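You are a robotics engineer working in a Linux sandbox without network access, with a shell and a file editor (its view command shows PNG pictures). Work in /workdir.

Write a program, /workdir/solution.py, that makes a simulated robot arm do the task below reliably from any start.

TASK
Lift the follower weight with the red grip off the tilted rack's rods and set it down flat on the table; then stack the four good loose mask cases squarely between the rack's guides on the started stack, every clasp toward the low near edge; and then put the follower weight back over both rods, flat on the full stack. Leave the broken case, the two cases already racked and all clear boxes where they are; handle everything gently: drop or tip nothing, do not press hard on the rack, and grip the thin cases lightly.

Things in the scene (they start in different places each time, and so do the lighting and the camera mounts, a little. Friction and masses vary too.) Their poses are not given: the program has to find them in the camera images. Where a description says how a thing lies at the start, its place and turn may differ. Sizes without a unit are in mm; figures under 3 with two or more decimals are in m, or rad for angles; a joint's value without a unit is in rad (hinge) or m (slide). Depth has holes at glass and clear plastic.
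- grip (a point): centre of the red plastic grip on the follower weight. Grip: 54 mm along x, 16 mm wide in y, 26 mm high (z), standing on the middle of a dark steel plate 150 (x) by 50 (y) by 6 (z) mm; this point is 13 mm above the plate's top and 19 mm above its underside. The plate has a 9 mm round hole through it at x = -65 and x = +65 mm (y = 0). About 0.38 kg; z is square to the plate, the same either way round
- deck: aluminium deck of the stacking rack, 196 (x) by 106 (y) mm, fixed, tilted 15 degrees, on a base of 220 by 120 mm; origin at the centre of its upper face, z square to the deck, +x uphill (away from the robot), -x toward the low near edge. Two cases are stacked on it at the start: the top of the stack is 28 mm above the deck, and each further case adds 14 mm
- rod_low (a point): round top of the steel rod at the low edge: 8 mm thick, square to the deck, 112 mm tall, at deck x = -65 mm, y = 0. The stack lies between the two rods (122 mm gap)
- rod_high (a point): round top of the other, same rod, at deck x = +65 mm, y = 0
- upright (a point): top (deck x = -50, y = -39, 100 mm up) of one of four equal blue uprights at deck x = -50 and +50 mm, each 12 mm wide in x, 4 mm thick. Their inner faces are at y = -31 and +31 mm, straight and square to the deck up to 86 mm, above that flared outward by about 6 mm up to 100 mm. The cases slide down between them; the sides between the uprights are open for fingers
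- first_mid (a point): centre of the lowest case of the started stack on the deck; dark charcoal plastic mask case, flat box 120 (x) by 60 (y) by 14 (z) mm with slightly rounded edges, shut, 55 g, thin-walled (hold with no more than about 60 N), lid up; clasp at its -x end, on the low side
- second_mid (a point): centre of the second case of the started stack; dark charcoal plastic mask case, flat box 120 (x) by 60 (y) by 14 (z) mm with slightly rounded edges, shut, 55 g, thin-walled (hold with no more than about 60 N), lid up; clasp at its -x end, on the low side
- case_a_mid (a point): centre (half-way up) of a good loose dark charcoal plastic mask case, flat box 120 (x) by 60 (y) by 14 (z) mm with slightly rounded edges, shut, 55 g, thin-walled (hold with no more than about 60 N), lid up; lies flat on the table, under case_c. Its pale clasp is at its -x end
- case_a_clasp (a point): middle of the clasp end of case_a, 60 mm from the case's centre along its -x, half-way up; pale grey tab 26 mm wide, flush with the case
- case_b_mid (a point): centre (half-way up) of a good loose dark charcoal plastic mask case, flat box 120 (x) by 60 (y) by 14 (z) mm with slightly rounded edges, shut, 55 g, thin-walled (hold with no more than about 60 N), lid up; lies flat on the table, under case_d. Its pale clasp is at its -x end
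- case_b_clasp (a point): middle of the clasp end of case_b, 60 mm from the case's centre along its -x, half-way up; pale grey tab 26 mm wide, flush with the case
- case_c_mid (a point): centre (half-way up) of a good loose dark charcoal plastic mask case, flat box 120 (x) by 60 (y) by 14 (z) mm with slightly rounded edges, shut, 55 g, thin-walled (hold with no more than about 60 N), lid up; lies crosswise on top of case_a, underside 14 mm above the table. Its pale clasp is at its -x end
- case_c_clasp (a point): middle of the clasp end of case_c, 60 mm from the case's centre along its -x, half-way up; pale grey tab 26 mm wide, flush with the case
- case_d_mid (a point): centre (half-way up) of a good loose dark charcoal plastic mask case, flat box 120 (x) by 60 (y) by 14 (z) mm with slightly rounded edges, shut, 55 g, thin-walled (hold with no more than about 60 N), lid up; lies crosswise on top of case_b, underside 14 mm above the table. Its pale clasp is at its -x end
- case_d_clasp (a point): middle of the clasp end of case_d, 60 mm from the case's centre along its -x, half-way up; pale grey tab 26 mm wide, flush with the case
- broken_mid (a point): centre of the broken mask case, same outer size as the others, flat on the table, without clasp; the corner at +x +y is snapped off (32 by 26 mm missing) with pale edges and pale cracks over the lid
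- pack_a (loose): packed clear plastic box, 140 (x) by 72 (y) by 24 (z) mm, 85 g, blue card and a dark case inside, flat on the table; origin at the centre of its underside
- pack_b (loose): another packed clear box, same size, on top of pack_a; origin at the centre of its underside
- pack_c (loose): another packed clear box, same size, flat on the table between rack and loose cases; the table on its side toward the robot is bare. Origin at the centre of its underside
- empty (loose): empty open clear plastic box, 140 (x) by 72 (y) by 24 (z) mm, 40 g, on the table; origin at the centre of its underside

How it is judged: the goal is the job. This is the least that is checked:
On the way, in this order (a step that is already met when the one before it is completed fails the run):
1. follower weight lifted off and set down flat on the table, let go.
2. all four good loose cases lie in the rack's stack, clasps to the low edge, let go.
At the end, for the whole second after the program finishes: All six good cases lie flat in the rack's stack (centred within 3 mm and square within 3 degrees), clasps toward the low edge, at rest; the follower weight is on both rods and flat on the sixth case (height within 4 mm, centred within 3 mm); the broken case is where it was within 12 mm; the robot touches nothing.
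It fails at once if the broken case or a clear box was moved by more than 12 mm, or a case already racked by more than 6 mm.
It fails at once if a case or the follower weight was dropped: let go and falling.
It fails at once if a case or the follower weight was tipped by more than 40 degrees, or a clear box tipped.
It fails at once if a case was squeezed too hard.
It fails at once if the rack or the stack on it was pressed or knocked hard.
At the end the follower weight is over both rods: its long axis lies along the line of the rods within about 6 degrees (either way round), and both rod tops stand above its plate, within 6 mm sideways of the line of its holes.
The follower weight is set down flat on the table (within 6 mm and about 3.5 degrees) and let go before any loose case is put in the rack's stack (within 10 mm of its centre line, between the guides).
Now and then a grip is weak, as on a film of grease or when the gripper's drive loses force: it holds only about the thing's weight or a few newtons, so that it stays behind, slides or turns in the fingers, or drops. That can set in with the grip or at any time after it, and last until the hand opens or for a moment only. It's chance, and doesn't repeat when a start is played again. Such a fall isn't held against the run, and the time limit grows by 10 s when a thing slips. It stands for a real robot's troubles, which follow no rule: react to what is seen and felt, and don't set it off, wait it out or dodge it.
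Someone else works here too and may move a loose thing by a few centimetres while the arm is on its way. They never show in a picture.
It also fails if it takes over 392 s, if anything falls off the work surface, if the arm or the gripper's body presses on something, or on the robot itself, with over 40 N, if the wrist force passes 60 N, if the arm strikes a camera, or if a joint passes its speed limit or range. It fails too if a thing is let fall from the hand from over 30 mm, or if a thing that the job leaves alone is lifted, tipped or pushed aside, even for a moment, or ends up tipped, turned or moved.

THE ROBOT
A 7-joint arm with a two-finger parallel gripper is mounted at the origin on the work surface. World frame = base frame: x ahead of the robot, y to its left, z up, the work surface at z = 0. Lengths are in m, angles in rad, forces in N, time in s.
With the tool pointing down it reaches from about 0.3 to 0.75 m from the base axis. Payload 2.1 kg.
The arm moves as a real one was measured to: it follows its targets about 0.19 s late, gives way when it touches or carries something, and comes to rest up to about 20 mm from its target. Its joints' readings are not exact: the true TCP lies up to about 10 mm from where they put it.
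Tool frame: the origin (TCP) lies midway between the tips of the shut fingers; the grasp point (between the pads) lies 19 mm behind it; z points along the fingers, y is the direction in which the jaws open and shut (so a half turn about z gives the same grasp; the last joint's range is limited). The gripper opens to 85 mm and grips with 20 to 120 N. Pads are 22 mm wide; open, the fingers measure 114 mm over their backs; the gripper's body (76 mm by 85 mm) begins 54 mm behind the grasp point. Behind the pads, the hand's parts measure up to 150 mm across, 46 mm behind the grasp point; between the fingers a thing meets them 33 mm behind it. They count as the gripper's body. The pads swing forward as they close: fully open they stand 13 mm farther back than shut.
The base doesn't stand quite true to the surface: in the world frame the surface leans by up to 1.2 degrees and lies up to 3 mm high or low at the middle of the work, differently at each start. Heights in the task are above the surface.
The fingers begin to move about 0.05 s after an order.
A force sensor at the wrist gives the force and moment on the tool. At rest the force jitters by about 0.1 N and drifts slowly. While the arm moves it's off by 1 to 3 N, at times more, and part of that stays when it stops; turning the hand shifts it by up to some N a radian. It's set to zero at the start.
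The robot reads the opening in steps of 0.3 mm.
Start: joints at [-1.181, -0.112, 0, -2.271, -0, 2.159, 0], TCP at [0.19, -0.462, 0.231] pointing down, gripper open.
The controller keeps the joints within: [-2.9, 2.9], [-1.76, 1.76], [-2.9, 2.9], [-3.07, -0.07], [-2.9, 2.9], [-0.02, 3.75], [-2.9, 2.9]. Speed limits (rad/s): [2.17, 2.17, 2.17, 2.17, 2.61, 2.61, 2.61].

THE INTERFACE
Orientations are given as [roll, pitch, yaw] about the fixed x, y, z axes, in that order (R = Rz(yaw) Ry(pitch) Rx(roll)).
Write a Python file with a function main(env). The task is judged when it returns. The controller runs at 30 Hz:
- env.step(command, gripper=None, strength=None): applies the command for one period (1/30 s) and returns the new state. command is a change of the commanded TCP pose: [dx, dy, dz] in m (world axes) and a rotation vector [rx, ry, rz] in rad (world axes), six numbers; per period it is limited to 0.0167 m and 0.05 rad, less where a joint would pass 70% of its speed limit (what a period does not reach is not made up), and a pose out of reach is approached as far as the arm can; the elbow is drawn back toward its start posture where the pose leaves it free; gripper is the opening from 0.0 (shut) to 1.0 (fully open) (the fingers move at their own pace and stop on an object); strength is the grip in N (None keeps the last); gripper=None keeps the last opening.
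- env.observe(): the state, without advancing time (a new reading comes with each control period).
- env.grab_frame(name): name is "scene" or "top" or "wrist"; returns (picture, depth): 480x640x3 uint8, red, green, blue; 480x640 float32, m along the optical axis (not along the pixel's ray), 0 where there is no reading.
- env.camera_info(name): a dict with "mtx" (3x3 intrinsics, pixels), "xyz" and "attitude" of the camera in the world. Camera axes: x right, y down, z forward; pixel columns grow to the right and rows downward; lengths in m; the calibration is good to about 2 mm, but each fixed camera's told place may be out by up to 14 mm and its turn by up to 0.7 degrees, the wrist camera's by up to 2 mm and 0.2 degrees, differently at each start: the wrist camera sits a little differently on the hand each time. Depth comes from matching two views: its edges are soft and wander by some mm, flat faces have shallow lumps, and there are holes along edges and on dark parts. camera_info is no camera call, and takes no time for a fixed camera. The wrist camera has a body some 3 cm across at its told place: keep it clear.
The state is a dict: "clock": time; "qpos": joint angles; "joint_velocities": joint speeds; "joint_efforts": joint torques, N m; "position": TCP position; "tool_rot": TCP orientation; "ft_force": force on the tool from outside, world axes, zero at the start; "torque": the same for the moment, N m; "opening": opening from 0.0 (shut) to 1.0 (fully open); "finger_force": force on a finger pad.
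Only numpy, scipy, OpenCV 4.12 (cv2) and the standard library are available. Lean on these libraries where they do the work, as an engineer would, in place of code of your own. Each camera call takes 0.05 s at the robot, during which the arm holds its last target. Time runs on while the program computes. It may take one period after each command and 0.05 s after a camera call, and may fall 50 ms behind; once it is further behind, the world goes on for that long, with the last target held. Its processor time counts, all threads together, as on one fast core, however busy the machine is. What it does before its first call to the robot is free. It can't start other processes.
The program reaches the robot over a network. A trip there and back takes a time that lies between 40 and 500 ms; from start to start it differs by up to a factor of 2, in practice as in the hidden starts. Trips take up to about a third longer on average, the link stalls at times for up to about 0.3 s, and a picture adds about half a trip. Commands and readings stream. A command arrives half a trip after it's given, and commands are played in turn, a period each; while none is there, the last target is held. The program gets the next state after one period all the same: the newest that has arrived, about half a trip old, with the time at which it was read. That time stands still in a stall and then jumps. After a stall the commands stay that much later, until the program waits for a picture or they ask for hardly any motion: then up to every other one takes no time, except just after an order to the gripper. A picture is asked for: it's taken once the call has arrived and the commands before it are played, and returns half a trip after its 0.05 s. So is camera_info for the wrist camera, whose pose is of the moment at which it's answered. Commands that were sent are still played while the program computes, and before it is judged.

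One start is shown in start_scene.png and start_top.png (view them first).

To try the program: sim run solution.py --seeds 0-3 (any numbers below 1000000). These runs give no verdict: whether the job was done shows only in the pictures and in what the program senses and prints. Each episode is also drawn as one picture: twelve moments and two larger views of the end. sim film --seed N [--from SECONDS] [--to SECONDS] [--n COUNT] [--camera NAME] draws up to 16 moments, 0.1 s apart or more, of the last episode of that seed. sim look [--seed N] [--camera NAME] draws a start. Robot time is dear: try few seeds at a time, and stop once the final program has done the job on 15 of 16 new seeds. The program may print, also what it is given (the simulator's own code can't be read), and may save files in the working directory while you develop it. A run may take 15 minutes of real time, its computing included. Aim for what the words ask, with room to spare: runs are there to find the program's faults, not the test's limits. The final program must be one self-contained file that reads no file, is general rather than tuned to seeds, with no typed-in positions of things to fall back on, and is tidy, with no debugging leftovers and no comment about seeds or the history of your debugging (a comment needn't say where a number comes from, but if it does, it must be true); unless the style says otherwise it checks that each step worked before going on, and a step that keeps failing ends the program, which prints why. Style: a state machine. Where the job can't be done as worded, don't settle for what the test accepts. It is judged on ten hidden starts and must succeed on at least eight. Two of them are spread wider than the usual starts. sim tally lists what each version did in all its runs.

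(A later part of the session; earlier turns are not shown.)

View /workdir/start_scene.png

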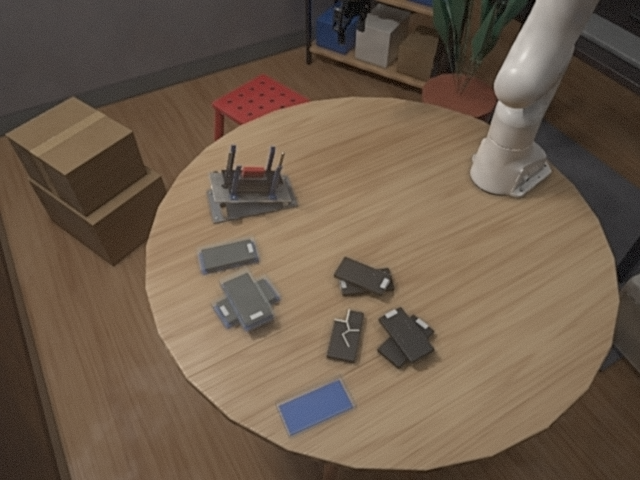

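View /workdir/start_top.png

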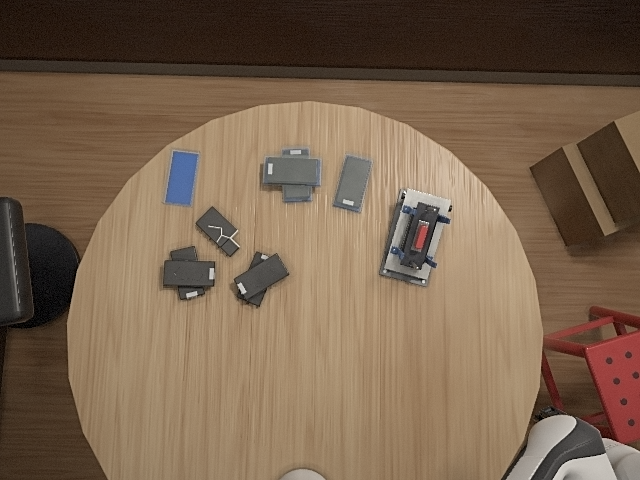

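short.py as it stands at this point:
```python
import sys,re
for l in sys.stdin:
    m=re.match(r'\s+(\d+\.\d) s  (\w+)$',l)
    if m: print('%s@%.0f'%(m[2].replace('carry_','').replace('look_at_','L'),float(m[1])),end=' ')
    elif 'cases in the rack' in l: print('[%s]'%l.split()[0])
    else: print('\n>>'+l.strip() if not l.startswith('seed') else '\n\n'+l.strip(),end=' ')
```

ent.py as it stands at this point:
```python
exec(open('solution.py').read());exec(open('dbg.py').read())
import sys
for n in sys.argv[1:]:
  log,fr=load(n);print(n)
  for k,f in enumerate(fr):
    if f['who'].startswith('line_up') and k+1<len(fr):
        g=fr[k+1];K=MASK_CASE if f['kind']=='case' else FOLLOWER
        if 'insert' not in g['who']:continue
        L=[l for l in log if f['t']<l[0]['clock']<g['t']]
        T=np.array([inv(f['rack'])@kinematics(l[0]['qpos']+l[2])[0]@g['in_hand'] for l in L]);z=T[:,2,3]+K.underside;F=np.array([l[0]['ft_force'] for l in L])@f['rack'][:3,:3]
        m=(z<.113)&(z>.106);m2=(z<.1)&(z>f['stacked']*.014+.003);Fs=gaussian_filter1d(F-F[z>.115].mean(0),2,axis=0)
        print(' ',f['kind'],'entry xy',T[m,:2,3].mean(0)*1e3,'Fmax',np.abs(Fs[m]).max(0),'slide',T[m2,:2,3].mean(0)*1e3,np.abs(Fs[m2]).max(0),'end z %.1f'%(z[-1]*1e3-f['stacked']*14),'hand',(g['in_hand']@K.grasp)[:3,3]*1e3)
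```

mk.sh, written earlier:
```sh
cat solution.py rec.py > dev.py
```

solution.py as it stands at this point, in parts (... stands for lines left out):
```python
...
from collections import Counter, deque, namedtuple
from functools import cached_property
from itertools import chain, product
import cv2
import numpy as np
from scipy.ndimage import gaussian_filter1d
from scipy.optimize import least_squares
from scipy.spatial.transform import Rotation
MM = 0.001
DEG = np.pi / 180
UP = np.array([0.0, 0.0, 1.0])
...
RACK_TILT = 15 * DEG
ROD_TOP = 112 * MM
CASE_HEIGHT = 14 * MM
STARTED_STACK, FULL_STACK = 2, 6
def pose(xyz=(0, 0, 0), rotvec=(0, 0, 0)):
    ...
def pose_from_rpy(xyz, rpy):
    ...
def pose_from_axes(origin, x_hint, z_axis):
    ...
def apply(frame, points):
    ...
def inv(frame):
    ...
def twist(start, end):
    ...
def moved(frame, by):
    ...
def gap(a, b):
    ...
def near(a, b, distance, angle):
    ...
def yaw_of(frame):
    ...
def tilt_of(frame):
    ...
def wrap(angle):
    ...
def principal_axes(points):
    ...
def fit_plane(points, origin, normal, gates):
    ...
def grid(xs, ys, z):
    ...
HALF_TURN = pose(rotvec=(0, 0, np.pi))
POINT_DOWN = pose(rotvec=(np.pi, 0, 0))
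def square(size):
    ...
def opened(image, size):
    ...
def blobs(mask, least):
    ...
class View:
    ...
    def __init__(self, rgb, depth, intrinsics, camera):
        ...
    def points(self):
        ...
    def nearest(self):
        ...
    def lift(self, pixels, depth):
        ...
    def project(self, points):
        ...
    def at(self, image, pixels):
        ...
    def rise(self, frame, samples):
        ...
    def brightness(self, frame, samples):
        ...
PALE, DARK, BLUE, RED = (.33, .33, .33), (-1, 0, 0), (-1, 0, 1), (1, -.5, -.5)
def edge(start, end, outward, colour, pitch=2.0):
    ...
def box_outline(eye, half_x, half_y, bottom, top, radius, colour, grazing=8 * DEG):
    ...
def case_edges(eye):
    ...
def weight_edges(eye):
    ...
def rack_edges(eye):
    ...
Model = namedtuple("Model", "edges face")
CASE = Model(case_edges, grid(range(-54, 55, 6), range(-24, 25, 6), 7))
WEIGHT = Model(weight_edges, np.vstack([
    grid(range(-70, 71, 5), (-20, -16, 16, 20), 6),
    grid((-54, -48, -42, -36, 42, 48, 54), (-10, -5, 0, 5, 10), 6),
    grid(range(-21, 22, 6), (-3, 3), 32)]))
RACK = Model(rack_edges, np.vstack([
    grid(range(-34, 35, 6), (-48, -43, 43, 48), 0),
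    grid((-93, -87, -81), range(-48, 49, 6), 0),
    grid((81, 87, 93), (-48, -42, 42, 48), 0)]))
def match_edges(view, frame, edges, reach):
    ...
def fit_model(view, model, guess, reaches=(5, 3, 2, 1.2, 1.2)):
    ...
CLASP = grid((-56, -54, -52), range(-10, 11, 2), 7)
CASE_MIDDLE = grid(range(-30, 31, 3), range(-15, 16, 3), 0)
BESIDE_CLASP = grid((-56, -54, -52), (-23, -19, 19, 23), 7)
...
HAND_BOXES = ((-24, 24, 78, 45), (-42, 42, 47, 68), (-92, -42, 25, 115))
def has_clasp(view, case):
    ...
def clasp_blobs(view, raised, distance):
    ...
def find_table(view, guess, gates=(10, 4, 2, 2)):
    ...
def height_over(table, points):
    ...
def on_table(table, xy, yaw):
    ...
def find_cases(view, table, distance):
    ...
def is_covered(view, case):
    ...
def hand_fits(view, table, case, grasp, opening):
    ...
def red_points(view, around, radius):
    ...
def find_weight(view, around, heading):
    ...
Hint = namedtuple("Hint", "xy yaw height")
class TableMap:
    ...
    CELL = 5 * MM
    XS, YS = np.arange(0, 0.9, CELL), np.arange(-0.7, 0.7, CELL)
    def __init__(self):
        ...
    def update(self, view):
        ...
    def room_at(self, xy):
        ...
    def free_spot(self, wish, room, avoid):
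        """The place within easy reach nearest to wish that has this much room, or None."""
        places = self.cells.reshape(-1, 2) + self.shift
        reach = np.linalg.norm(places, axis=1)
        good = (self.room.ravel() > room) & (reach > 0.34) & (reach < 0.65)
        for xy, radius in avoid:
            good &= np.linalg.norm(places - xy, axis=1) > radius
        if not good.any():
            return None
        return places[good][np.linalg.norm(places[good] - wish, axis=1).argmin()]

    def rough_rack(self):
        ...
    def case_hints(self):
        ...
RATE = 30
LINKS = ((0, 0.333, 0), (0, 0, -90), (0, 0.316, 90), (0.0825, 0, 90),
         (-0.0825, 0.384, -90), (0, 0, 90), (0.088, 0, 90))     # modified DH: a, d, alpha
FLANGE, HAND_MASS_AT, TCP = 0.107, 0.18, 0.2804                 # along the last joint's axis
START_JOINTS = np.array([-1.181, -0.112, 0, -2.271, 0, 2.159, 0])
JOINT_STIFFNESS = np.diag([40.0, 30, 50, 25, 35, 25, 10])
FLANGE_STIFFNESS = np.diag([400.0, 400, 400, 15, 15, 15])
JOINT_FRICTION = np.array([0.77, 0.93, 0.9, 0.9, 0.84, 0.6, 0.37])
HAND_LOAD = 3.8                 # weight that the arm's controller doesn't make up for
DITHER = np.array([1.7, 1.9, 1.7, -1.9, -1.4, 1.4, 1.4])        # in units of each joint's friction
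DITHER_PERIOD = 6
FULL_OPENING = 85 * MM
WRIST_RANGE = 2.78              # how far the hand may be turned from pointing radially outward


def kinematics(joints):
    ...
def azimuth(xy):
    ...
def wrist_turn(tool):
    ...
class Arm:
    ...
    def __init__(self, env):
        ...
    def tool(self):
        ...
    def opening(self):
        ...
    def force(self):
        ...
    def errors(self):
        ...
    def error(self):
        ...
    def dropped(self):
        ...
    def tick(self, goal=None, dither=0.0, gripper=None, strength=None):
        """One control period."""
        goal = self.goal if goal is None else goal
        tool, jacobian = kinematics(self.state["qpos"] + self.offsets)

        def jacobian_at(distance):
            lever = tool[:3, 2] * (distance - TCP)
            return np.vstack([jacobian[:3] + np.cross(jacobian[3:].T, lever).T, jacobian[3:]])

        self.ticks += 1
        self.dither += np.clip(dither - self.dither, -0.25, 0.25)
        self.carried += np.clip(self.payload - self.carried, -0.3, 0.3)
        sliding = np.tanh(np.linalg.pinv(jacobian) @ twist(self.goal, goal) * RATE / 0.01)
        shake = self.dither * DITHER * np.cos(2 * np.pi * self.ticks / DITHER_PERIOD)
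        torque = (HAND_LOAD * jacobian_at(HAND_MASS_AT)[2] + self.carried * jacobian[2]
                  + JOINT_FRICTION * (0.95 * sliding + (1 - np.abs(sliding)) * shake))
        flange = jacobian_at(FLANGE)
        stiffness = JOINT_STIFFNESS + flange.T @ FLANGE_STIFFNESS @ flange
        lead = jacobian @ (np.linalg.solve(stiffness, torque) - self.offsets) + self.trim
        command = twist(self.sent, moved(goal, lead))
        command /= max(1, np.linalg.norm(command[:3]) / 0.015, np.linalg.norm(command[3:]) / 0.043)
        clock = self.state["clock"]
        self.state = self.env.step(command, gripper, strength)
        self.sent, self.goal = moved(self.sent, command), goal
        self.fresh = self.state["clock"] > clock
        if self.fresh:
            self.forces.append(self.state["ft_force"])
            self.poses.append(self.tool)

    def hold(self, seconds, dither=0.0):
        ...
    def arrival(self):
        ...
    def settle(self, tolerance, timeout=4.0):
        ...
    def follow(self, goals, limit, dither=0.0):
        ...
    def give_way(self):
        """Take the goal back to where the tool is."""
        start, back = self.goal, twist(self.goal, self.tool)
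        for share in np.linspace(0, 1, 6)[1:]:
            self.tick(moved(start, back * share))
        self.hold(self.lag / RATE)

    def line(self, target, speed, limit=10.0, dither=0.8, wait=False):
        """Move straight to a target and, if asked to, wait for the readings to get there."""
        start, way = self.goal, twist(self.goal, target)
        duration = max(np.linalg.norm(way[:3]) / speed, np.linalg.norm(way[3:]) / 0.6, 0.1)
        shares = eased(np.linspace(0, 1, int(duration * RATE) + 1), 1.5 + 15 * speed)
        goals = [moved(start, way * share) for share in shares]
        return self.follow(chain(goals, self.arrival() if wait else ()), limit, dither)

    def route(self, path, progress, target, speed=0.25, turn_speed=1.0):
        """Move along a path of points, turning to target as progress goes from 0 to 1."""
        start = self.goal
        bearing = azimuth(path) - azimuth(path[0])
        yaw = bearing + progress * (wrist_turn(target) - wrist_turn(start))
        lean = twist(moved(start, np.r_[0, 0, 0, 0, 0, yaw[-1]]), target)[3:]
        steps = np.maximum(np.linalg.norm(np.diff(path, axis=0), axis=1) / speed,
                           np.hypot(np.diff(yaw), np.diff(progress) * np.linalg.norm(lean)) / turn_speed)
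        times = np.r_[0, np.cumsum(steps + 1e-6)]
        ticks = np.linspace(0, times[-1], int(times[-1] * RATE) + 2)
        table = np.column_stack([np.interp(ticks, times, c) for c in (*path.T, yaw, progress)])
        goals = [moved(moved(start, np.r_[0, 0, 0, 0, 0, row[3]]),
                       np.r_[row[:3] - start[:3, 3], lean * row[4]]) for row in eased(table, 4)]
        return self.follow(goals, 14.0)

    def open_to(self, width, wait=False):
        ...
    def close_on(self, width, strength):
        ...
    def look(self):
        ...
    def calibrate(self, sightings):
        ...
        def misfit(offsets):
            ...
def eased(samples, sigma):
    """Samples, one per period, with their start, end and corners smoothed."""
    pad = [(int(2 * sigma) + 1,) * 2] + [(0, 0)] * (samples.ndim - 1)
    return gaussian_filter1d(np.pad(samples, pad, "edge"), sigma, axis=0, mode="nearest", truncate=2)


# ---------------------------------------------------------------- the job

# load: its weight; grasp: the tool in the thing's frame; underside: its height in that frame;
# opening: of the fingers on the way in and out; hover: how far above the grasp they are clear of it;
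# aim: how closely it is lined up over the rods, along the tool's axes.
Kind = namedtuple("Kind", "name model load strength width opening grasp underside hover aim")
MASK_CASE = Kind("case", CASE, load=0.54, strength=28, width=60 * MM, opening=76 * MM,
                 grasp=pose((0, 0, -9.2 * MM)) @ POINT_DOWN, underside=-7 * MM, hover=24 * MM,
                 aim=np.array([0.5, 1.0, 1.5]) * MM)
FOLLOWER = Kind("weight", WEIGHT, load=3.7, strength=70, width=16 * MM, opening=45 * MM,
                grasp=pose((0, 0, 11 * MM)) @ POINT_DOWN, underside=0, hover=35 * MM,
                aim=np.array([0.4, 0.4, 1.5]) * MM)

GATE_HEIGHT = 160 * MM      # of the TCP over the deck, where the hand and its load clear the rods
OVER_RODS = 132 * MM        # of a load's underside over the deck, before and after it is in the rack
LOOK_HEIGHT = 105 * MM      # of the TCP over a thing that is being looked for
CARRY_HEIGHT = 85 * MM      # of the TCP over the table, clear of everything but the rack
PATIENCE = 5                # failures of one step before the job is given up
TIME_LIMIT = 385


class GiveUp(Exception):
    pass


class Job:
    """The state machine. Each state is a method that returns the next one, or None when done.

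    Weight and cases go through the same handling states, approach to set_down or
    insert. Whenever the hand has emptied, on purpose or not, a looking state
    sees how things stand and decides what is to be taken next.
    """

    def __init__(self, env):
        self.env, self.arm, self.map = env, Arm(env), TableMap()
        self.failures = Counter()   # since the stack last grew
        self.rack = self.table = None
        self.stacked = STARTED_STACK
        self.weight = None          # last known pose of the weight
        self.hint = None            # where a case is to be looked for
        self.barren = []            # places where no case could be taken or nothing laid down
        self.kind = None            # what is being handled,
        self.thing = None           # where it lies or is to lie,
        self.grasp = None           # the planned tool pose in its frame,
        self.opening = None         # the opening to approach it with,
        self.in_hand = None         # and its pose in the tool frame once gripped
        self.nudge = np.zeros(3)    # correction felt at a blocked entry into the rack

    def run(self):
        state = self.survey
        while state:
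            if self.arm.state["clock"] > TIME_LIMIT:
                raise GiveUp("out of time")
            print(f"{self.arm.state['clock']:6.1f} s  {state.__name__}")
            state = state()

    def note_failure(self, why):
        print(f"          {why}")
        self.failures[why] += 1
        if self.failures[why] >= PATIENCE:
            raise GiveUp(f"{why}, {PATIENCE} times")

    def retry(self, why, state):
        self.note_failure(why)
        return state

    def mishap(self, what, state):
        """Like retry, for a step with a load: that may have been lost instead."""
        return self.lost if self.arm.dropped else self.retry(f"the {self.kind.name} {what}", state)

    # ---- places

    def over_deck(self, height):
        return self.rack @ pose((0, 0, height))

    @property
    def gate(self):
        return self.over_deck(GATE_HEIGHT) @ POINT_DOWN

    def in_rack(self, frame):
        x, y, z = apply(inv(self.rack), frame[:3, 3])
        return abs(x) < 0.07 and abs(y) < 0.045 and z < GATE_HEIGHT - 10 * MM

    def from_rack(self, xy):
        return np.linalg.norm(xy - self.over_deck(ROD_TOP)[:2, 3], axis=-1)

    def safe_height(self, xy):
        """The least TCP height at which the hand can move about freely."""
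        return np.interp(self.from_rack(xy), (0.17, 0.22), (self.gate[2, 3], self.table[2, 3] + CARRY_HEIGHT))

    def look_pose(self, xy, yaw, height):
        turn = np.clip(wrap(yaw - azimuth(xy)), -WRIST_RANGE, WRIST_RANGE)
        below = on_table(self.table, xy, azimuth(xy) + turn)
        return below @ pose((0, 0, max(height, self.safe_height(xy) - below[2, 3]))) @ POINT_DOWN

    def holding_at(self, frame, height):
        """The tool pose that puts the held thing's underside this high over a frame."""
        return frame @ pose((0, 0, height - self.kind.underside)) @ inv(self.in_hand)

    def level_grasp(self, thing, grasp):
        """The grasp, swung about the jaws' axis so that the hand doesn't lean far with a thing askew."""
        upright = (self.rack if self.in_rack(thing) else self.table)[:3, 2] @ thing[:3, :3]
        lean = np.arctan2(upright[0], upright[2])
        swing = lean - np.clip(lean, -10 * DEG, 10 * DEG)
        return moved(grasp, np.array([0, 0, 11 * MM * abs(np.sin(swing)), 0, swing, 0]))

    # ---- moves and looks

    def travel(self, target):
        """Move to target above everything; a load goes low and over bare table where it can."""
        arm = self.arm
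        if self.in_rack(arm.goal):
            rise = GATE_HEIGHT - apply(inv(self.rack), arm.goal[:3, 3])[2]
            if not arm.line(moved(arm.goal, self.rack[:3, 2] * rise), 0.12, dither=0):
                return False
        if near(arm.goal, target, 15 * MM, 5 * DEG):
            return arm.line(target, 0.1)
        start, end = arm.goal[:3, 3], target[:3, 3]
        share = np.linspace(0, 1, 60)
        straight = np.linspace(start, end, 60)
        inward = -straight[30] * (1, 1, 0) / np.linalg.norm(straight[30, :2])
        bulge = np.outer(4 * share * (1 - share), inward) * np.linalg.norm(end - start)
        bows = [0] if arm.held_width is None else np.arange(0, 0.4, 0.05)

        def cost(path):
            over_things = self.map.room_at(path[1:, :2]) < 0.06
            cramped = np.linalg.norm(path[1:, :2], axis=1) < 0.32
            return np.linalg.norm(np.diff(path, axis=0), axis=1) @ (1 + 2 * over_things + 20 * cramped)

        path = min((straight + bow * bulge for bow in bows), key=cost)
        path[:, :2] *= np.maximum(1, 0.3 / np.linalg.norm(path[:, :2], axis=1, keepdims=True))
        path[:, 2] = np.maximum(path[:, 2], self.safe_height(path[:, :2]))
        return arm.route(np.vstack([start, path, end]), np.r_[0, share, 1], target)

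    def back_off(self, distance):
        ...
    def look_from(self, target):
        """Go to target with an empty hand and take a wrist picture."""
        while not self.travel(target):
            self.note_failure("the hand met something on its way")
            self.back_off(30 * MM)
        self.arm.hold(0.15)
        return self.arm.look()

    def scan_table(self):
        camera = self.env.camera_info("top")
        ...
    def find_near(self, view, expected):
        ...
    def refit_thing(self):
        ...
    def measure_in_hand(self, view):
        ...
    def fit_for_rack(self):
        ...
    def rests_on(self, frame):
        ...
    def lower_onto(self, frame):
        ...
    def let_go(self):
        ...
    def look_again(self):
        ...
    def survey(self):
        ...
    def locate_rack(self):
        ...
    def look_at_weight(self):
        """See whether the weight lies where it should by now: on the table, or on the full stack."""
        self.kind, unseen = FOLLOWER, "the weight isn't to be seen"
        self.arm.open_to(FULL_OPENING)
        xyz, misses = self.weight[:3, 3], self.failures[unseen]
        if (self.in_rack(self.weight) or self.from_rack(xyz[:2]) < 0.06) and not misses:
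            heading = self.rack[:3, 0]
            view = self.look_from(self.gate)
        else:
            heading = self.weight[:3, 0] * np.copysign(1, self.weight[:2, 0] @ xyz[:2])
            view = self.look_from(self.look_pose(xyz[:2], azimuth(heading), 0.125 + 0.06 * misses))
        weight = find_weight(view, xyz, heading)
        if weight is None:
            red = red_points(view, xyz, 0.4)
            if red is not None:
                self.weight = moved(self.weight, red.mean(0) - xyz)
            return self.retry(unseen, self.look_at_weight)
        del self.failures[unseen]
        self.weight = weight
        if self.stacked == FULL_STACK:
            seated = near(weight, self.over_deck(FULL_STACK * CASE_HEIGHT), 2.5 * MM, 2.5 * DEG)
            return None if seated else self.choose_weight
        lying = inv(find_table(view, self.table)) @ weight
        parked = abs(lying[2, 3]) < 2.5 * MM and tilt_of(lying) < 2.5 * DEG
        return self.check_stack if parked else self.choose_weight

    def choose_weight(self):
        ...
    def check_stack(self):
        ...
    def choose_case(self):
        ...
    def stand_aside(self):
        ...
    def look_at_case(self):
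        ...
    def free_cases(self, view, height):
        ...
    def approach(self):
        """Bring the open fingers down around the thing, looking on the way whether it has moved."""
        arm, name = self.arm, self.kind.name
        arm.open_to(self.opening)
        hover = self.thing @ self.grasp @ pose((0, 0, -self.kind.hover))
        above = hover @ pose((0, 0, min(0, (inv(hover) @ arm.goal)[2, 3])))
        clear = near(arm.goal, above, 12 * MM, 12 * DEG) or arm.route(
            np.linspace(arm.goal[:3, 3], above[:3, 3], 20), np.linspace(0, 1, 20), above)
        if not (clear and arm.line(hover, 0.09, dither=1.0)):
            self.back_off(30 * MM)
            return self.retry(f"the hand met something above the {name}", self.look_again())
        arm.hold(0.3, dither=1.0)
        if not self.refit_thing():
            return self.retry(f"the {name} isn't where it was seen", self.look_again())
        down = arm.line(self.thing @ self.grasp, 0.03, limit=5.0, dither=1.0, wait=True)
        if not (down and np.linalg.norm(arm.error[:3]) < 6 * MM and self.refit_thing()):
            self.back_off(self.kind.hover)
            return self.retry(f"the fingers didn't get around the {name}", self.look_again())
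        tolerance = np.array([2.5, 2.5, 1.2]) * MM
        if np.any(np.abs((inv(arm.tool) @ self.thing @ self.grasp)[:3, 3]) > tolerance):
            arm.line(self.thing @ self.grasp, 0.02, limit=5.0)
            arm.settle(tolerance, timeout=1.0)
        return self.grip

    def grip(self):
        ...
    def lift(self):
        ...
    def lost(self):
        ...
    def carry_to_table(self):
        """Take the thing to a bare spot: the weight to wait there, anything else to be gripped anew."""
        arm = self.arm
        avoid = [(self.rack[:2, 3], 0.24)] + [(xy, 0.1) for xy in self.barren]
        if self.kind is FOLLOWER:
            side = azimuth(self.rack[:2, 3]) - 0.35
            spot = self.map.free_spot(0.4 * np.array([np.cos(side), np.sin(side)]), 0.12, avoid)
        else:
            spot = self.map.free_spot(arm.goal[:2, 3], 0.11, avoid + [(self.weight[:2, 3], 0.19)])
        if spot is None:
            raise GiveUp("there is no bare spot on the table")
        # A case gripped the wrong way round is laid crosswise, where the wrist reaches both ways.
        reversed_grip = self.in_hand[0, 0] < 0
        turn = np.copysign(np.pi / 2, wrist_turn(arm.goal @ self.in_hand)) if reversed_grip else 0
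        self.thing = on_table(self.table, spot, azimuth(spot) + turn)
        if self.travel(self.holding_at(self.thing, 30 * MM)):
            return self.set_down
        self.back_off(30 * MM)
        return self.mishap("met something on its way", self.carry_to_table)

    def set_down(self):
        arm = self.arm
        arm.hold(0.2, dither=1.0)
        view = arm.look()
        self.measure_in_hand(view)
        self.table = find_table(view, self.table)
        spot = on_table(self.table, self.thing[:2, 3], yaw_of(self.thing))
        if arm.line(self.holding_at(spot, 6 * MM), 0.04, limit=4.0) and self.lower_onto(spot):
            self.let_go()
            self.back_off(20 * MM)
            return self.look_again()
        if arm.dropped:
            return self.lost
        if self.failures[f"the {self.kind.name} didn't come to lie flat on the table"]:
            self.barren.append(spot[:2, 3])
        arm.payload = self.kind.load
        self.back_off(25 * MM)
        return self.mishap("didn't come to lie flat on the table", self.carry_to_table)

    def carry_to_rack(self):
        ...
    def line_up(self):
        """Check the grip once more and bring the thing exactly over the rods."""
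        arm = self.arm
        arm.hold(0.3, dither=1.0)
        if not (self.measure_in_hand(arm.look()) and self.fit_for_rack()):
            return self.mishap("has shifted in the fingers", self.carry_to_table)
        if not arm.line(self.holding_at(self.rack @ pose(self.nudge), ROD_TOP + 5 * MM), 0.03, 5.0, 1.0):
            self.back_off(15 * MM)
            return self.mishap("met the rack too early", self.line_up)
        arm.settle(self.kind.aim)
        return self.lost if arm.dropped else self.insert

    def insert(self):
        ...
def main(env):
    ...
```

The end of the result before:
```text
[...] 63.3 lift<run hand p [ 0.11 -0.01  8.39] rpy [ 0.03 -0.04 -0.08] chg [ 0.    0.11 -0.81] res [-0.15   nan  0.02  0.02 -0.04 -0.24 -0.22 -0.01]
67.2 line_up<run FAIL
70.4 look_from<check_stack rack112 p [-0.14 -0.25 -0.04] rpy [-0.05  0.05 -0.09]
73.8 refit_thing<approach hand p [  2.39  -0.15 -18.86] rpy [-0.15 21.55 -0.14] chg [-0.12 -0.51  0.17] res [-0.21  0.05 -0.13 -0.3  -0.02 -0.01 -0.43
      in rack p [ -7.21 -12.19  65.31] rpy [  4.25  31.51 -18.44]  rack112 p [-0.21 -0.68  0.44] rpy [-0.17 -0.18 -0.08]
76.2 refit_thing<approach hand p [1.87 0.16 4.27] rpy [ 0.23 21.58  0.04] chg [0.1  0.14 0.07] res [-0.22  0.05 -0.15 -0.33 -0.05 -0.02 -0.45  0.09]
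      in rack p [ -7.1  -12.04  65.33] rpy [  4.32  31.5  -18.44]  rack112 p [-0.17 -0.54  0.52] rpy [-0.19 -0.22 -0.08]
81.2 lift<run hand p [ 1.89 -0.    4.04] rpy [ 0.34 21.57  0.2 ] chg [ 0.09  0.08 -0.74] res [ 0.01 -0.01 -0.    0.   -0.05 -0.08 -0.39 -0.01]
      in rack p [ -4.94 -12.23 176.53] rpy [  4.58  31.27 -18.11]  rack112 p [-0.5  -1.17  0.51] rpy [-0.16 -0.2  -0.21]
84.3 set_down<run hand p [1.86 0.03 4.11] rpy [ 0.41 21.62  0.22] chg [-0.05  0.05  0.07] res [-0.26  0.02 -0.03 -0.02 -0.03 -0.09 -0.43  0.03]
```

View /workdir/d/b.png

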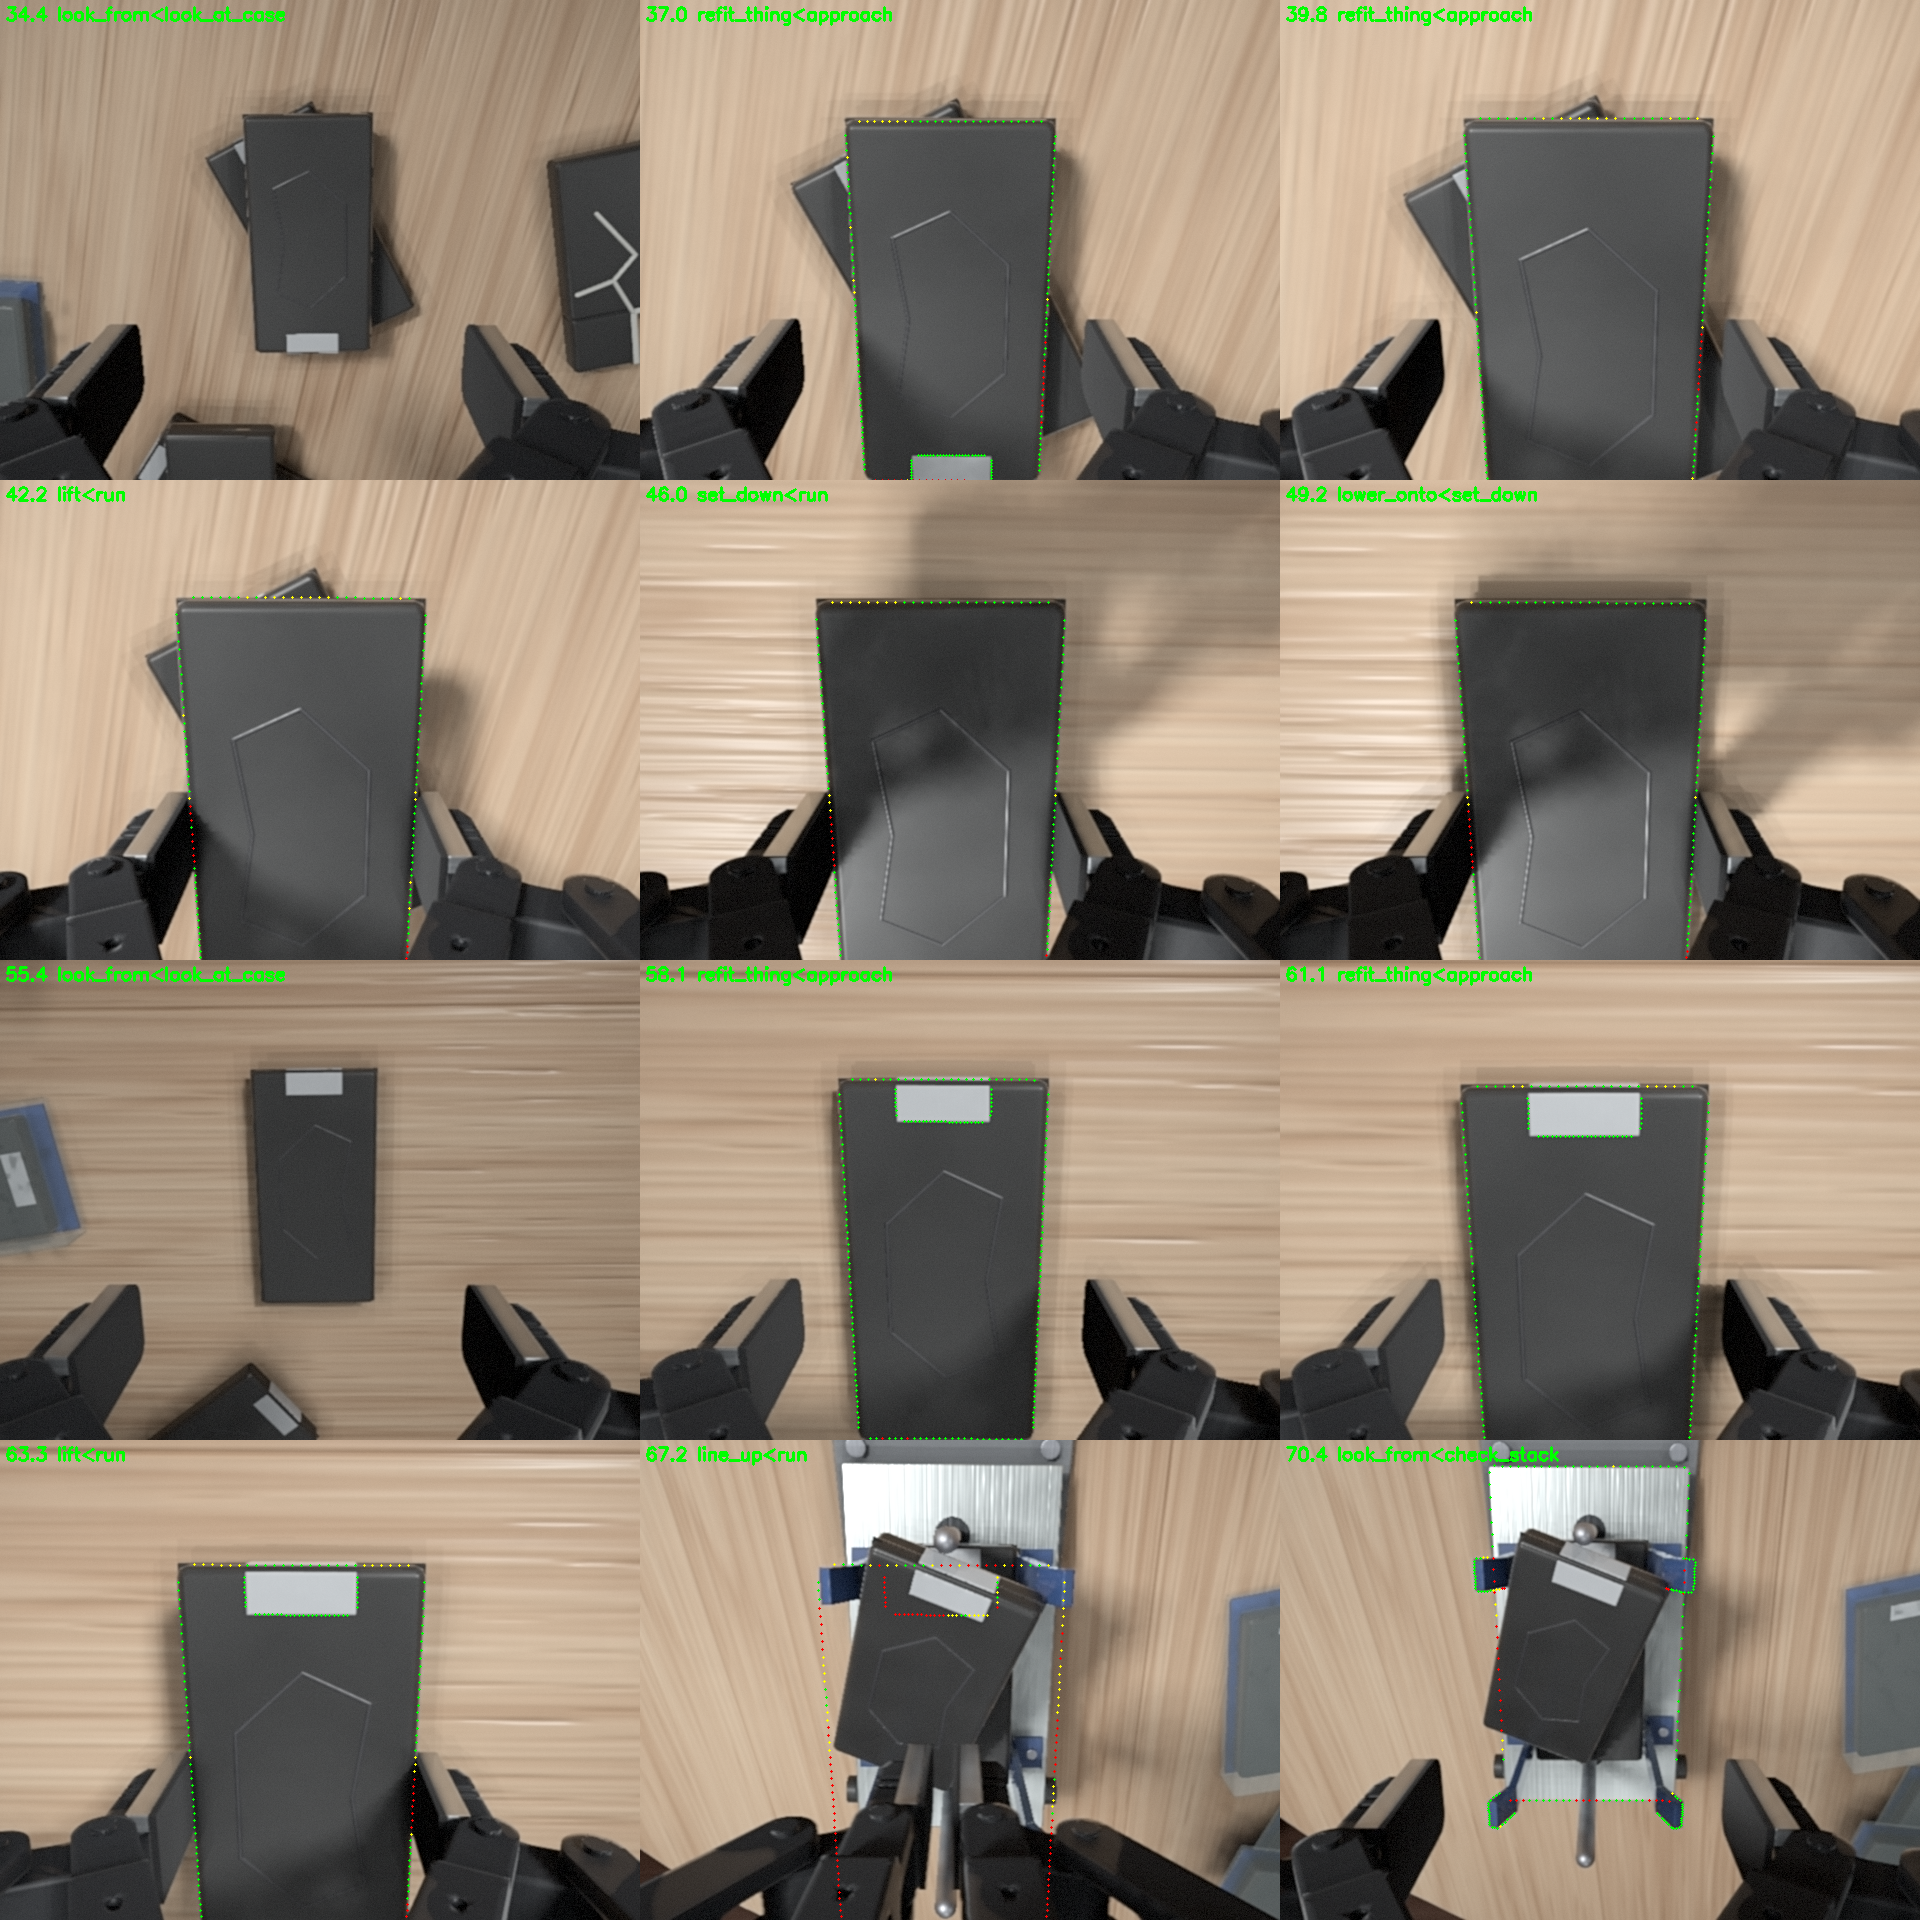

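```bash
cd /workdir; python3 - <<'E'
exec(open('ed.py').read())
rep("""        sliding = np.tanh(np.linalg.pinv(jacobian) @ twist""","""        to_joints = np.linalg.pinv(jacobian)
        sliding = np.tanh(to_joints @ twist""")
rep("""        command /= max(1, np.linalg.norm(command[:3]) / 0.015, np.linalg.norm(command[3:]) / 0.043)
""","""        command /= max(1, np.linalg.norm(command[:3]) / 0.015, np.linalg.norm(command[3:]) / 0.043,
                       np.max(np.abs(to_joints @ command) * RATE / JOINT_SPEEDS))
""")
rep("HAND_LOAD = ","JOINT_SPEEDS = 0.62 * np.array([2.17] * 4 + [2.61] * 3)         # below where the controller cuts orders short\nHAND_LOAD = ")
rep("""        steps = np.maximum(np.linalg.norm(np.diff(path, axis=0), axis=1) / speed,
                           np.hypot(np.diff(yaw), np.diff(progress) * np.linalg.norm(lean)) / turn_speed)
""","""        steps = np.max([np.linalg.norm(np.diff(path, axis=0), axis=1) / speed,
                        np.hypot(np.diff(yaw), np.diff(progress) * np.linalg.norm(lean)) / turn_speed,
                        np.abs(np.diff(yaw - bearing)) / (1.3 * turn_speed)], axis=0)
""")
rep("    def line(self,",'''    def resync(self, tolerance):
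        """At rest in free space: write off any part of past orders that the controller didn't reach."""
        if not near(self.tool, self.goal, tolerance, 2 * DEG):
            self.hold(self.lag / RATE + 1.0, dither=1.0)
            if np.linalg.norm(self.error[:3]) > 3 * MM or np.linalg.norm(self.error[3:]) > DEG:
                self.sent, self.goal = (moved(frame, -self.error) for frame in (self.sent, self.goal))

    def line(self,''')
rep("""        self.arm.hold(0.15)
        return self.arm.look()
""","""        self.arm.hold(0.15)
        view = self.arm.look()
        self.arm.resync(10 * MM)
        return view
""")
rep("""        down = arm.line(self.thing @ self.grasp, 0.03""","""        arm.resync(6 * MM)
        down = arm.line(self.thing @ self.grasp, 0.03""")
rep("arm.settle(tolerance, timeout=1.0)","arm.settle(tolerance, timeout=2.0)")
rep("""        self.measure_in_hand(view)
        self.table = find""","""        self.measure_in_hand(view)
        arm.resync(6 * MM)
        self.table = find""")
rep("""        if not arm.line(self.holding_at(self.rack @ pose(self.nudge), ROD_TOP + 5""","""        arm.resync(6 * MM)
        if not arm.line(self.holding_at(self.rack @ pose(self.nudge), ROD_TOP + 5""")
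rep("""        path[:, 2] = np.maximum(path[:, 2], self.safe_height(path[:, :2]))
""","""        droop = 0 if arm.held_width is None else 75 * MM * np.sin(tilt_of(self.in_hand))
        path[:, 2] = np.maximum(path[:, 2], self.safe_height(path[:, :2]) + droop)
""")
rep("        avoid = [(self.rack[:2, 3], 0.24)] + [(xy, 0.1) for xy in self.barren]\n","        lean = np.sin(tilt_of(self.in_hand))        # of the hand, once the thing is level\n        avoid = [(self.rack[:2, 3], 0.24 + 0.2 * lean)] + [(xy, 0.1) for xy in self.barren]\n")
between("        # A case gripped the wrong way","        if self.travel(self.holding_at(self.thing, 30","""        self.thing = self.laying_pose(spot, lean)
""")
rep("    # ---- moves and looks\n",'''    def laying_pose(self, xy, lean):
        """How to lay the held thing on the table with the least turning, so that it can be gripped again.

        A leaning hand has to point back toward the base, or the wrist runs out of range.
        """
        def badness(frame):
            tool = self.holding_at(frame, 0)
            outward = tool[:2, 2] @ xy / np.linalg.norm(xy)
            return (abs(wrist_turn(tool) - wrist_turn(self.arm.goal))
                    + 50 * max(0, outward + 0.6 * lean - 0.15) + 100 * (abs(wrist_turn(tool)) > 2.4))

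        turns = (0, -0.8, 0.8, -1.6, 1.6, -2.3, 2.3)
        return min((on_table(self.table, xy, azimuth(xy) + turn) for turn in turns), key=badness)

    # ---- moves and looks
''')
rep("""the weight isn't to be seen""","""the weight isn't to be seen with its grip up""")
rep("reach > 0.34","reach > 0.37")
save()
E
mv d/run* old/; sh mk.sh
(cat dev.py inj.py; echo "PLAN=[('carry_to_rack','case',1,45),('line_up','case',2,5),('lift','weight',1,45)]") > devA.py
(cat dev.py inj.py; echo "PLAN=[('carry_to_rack','case',1,80),('insert','case',2,3),('line_up','weight',1,5)]") > devB.py
(sim run devA.py --seeds 6-7 > oA.txt &  sim run devB.py --seeds 8-9 > oB.txt; wait); cat oA.txt oB.txt | python3 short.py; python3 ent.py d/run*.pkl
```

```text


seed 6: ran (237.82 s, 0.61 s of it while the program computed) 
>>peaks (forces smoothed over 0.04 s; joint_speed as a share of its limit): {'wrist_N': 5.72, 'joint_speed': 0.54} 
>>printed: 
>>lag 13 survey@0 locate_rack@0 choose_weight@8 approach@8 grip@14 lift@14 
>>INJECT ('lift', 'weight') 15.725 lost@16 
>>the weight slipped out of the fingers Lweight@17 choose_weight@20 approach@20 grip@25 lift@26 to_table@30 set_down@33 Lweight@38 check_stack@40 [2]
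choose_case@43 Lcase@43 approach@49 grip@54 lift@55 to_rack@57 
>>INJECT ('carry_to_rack', 'case') 58.1417 lost@59 
>>the case slipped out of the fingers Lcase@60 approach@62 grip@68 lift@69 to_rack@71 line_up@74 insert@77 check_stack@84 [3]
choose_case@87 Lcase@87 approach@92 grip@99 lift@100 to_rack@102 line_up@106 
>>INJECT ('line_up', 'case') 105.6 lost@107 
>>the case slipped out of the fingers check_stack@108 
>>a case lies askew in the rack approach@110 grip@116 lift@116 to_table@120 set_down@123 Lcase@129 approach@131 grip@137 lift@137 to_rack@139 line_up@142 insert@145 check_stack@152 [4]
choose_case@155 Lcase@155 approach@159 grip@165 lift@166 to_rack@168 line_up@171 insert@174 check_stack@181 [5]
choose_case@184 Lcase@184 approach@188 grip@193 lift@194 to_rack@196 line_up@199 insert@202 check_stack@208 [6]
Lweight@211 choose_weight@213 approach@213 grip@219 lift@220 to_rack@222 line_up@224 insert@228 Lweight@233 
>>Done: six cases are stacked and the follower weight lies on them. 
>>/workdir/d/run4763418.pkl wall 400 offsets [  0.   -0.1  -0.9  -0.8  20.7 -11.9  -2.1] 

seed 7: ran (252.18 s, 0.81 s of it while the program computed) 
>>peaks (forces smoothed over 0.04 s; joint_speed as a share of its limit): {'wrist_N': 5.67, 'joint_speed': 0.46} 
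>>printed: 
>>lag 13 survey@0 locate_rack@0 choose_weight@8 approach@8 grip@14 lift@15 
>>INJECT ('lift', 'weight') 16.3917 lost@17 
>>the weight slipped out of the fingers Lweight@18 choose_weight@20 approach@20 grip@26 lift@27 to_table@31 set_down@34 Lweight@39 check_stack@41 [2]
choose_case@44 Lcase@44 approach@48 grip@53 lift@54 to_rack@56 
>>INJECT ('carry_to_rack', 'case') 57.1 lost@58 
>>the case slipped out of the fingers Lcase@59 approach@61 grip@68 lift@69 to_rack@70 line_up@73 insert@76 check_stack@83 [3]
choose_case@86 Lcase@86 approach@90 grip@97 lift@98 to_rack@100 line_up@104 
>>INJECT ('line_up', 'case') 103.7583 lost@105 
>>the case slipped out of the fingers check_stack@106 
>>a case lies askew in the rack approach@108 grip@114 lift@114 to_table@118 set_down@122 Lcase@128 approach@130 grip@136 lift@137 to_rack@138 line_up@142 insert@146 check_stack@153 [4]
choose_case@156 Lcase@156 approach@162 grip@167 lift@168 to_rack@169 line_up@174 insert@178 check_stack@184 [5]
choose_case@187 Lcase@187 approach@191 grip@196 lift@197 to_rack@199 line_up@202 insert@205 check_stack@211 [6]
Lweight@214 choose_weight@216 approach@216 grip@223 lift@224 lost@226 
>>the weight slipped out of the fingers Lweight@226 choose_weight@228 approach@228 grip@235 lift@236 to_rack@237 line_up@240 insert@243 Lweight@248 
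>>Done: six cases are stacked and the follower weight lies on them. 
>>/workdir/d/run4791268.pkl wall 428 offsets [ -0.    2.   -2.8   1.   12.6 -13.3  -0. ] 

seed 6 drawn, picture: /workdir/pics/film_23_6.png 

seed 7 drawn, picture: /workdir/pics/film_23_7.png 
>>2 run 

seed 8: ran (302.64 s, 0.88 s of it while the program computed) 
>>peaks (forces smoothed over 0.04 s; joint_speed as a share of its limit): {'wrist_N': 5.77, 'joint_speed': 0.57} 
>>printed: 
>>lag 15 survey@0 locate_rack@0 choose_weight@8 approach@8 grip@13 lift@14 to_table@18 set_down@20 Lweight@26 check_stack@28 [2]
choose_case@31 Lcase@31 approach@34 grip@40 lift@40 to_table@42 set_down@44 Lcase@50 approach@55 grip@60 lift@60 to_rack@62 
>>INJECT ('carry_to_rack', 'case') 64.7417 lost@66 
>>the case slipped out of the fingers check_stack@66 [2]
choose_case@69 Lcase@69 approach@72 grip@78 lift@78 to_table@80 set_down@82 Lcase@88 approach@93 grip@98 lift@99 to_rack@101 line_up@105 insert@108 check_stack@114 [3]
choose_case@118 Lcase@118 approach@122 grip@127 lift@128 to_rack@130 line_up@133 insert@136 
>>INJECT ('insert', 'case') 135.675 lost@136 
>>the case slipped out of the fingers check_stack@137 [4]
choose_case@140 Lcase@140 approach@144 grip@151 lift@151 to_rack@153 line_up@156 insert@158 check_stack@164 [5]
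choose_case@167 
>>the top camera sees no loose case stand_aside@167 choose_case@171 Lcase@171 
>>the case lies elsewhere than thought Lcase@174 
>>no case can be taken here check_stack@179 [5]
choose_case@182 Lcase@182 
>>no case can be taken here check_stack@193 
>>the top of the stack can't be made out check_stack@197 
>>the top of the stack can't be made out check_stack@202 
>>the top of the stack can't be made out check_stack@206 [5]
choose_case@210 Lcase@210 approach@214 grip@223 lift@224 to_rack@226 line_up@230 insert@234 check_stack@240 [6]
Lweight@243 choose_weight@246 approach@246 grip@251 lift@252 to_rack@254 line_up@256 
>>INJECT ('line_up', 'weight') 255.8833 lost@257 
>>the weight slipped out of the fingers Lweight@258 choose_weight@260 approach@260 grip@265 lift@266 to_table@269 set_down@271 Lweight@276 choose_weight@278 approach@278 grip@285 lift@286 to_rack@287 line_up@290 insert@293 Lweight@298 
>>Done: six cases are stacked and the follower weight lies on them. 
>>/workdir/d/run4867442.pkl wall 504 offsets [ 0.  -2.   1.9 -4.9 15.8 -8.7  0.2] 

seed 9: ran (89.35 s, 0.62 s of it while the program computed) 
>>peaks (forces smoothed over 0.04 s; joint_speed as a share of its limit): {'wrist_N': 10.61, 'joint_speed': 0.61} 
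>>printed: 
>>lag 13 survey@0 locate_rack@0 choose_weight@8 approach@8 grip@13 lift@14 to_table@18 set_down@21 Lweight@27 check_stack@29 [2]
choose_case@32 Lcase@32 approach@36 grip@41 lift@42 to_rack@44 
>>INJECT ('carry_to_rack', 'case') 46.325 line_up@47 lost@48 
>>the case slipped out of the fingers check_stack@49 
>>a case lies askew in the rack approach@51 
>>the fingers didn't get around the case check_stack@57 
>>a case lies askew in the rack approach@60 
>>the fingers didn't get around the case check_stack@66 
>>a case lies askew in the rack approach@69 
>>the fingers didn't get around the case check_stack@76 
>>a case lies askew in the rack approach@79 
>>the fingers didn't get around the case check_stack@85 
>>a case lies askew in the rack 
>>Stopped: a case lies askew in the rack, 5 times. 
>>/workdir/d/run4544857.pkl wall 181 offsets [-0.   0.5  1.1 -0.4 23.8 -4.4  1.6] 

seed 8 drawn, picture: /workdir/pics/film_21_8.png 

seed 9 drawn, picture: /workdir/pics/film_21_9.png 
>>2 run d/run4544857.pkl
d/run4763418.pkl
  case entry xy [-0.4   0.27] Fmax [0.23 0.3  0.21] slide [-0.97  0.07] [0.53 0.38 0.31] end z 0.5 hand [ 0.94 -1.16  1.08]
  case entry xy [-0.34  0.03] Fmax [0.14 0.18 0.24] slide [-1.    0.23] [0.66 0.45 0.44] end z 0.3 hand [-0.66 -1.19  0.96]
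  case entry xy [-0.11  0.82] Fmax [0.09 0.22 0.24] slide [-0.9   0.34] [0.77 0.32 0.18] end z 0.4 hand [ 1.5  -1.22  0.73]
  case entry xy [-0.3   0.76] Fmax [0.19 0.25 0.1 ] slide [-0.97  0.5 ] [0.7  0.28 0.32] end z 0.2 hand [-1.52 -1.25  0.61]
  weight entry xy [-0.25 -0.05] Fmax [0.29 0.22 0.12] slide [-0.27  0.11] [0.9  0.47 0.26] end z 0.4 hand [-0.36 -1.18  0.97]
d/run4791268.pkl
  case entry xy [-0.86 -0.77] Fmax [0.17 0.11 0.13] slide [-1.06  0.18] [0.62 1.17 0.37] end z 0.6 hand [-0.11  0.01  1.4 ]
  case entry xy [-0.42 -1.33] Fmax [0.16 0.2  0.16] slide [-1.07  0.04] [0.45 0.97 0.67] end z 0.7 hand [-0.25  0.08  1.29]
  case entry xy [-0.8  -0.34] Fmax [0.23 0.21 0.23] slide [-1.1   0.12] [0.57 1.01 0.58] end z 0.5 hand [1.04 0.03 0.73]
  case entry xy [-0.85  0.64] Fmax [0.16 0.2  0.22] slide [-1.07  0.28] [0.9  0.57 0.41] end z 0.6 hand [-1.73  0.06  0.86]
  weight entry xy [-0.12 -0.29] Fmax [0.22 0.38 0.38] slide [-0.41  0.62] [1.2  0.7  0.43] end z 0.6 hand [ 2.04 -0.1   0.11]
d/run4867442.pkl
  case entry xy [0.22 1.  ] Fmax [0.08 0.39 0.23] slide [-0.21  1.31] [0.78 0.85 0.44] end z 0.6 hand [0.72 0.05 0.9 ]
  case entry xy [0.41 1.19] Fmax [0.19 0.25 0.29] slide [-0.33  1.38] [0.5  0.7  0.39] end z 0.4 hand [ 1.09 -0.01  0.99]
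  case entry xy [-0.3   0.02] Fmax [0.17 0.07 0.16] slide [-0.81  0.47] [0.96 0.25 0.34] end z 0.3 hand [-0.22  0.09  1.2 ]
  weight entry xy [0.   0.74] Fmax [0.27 0.2  0.11] slide [0.04 0.45] [0.99 0.84 0.31] end z 0.4 hand [-0.39  0.13  1.2 ]
```

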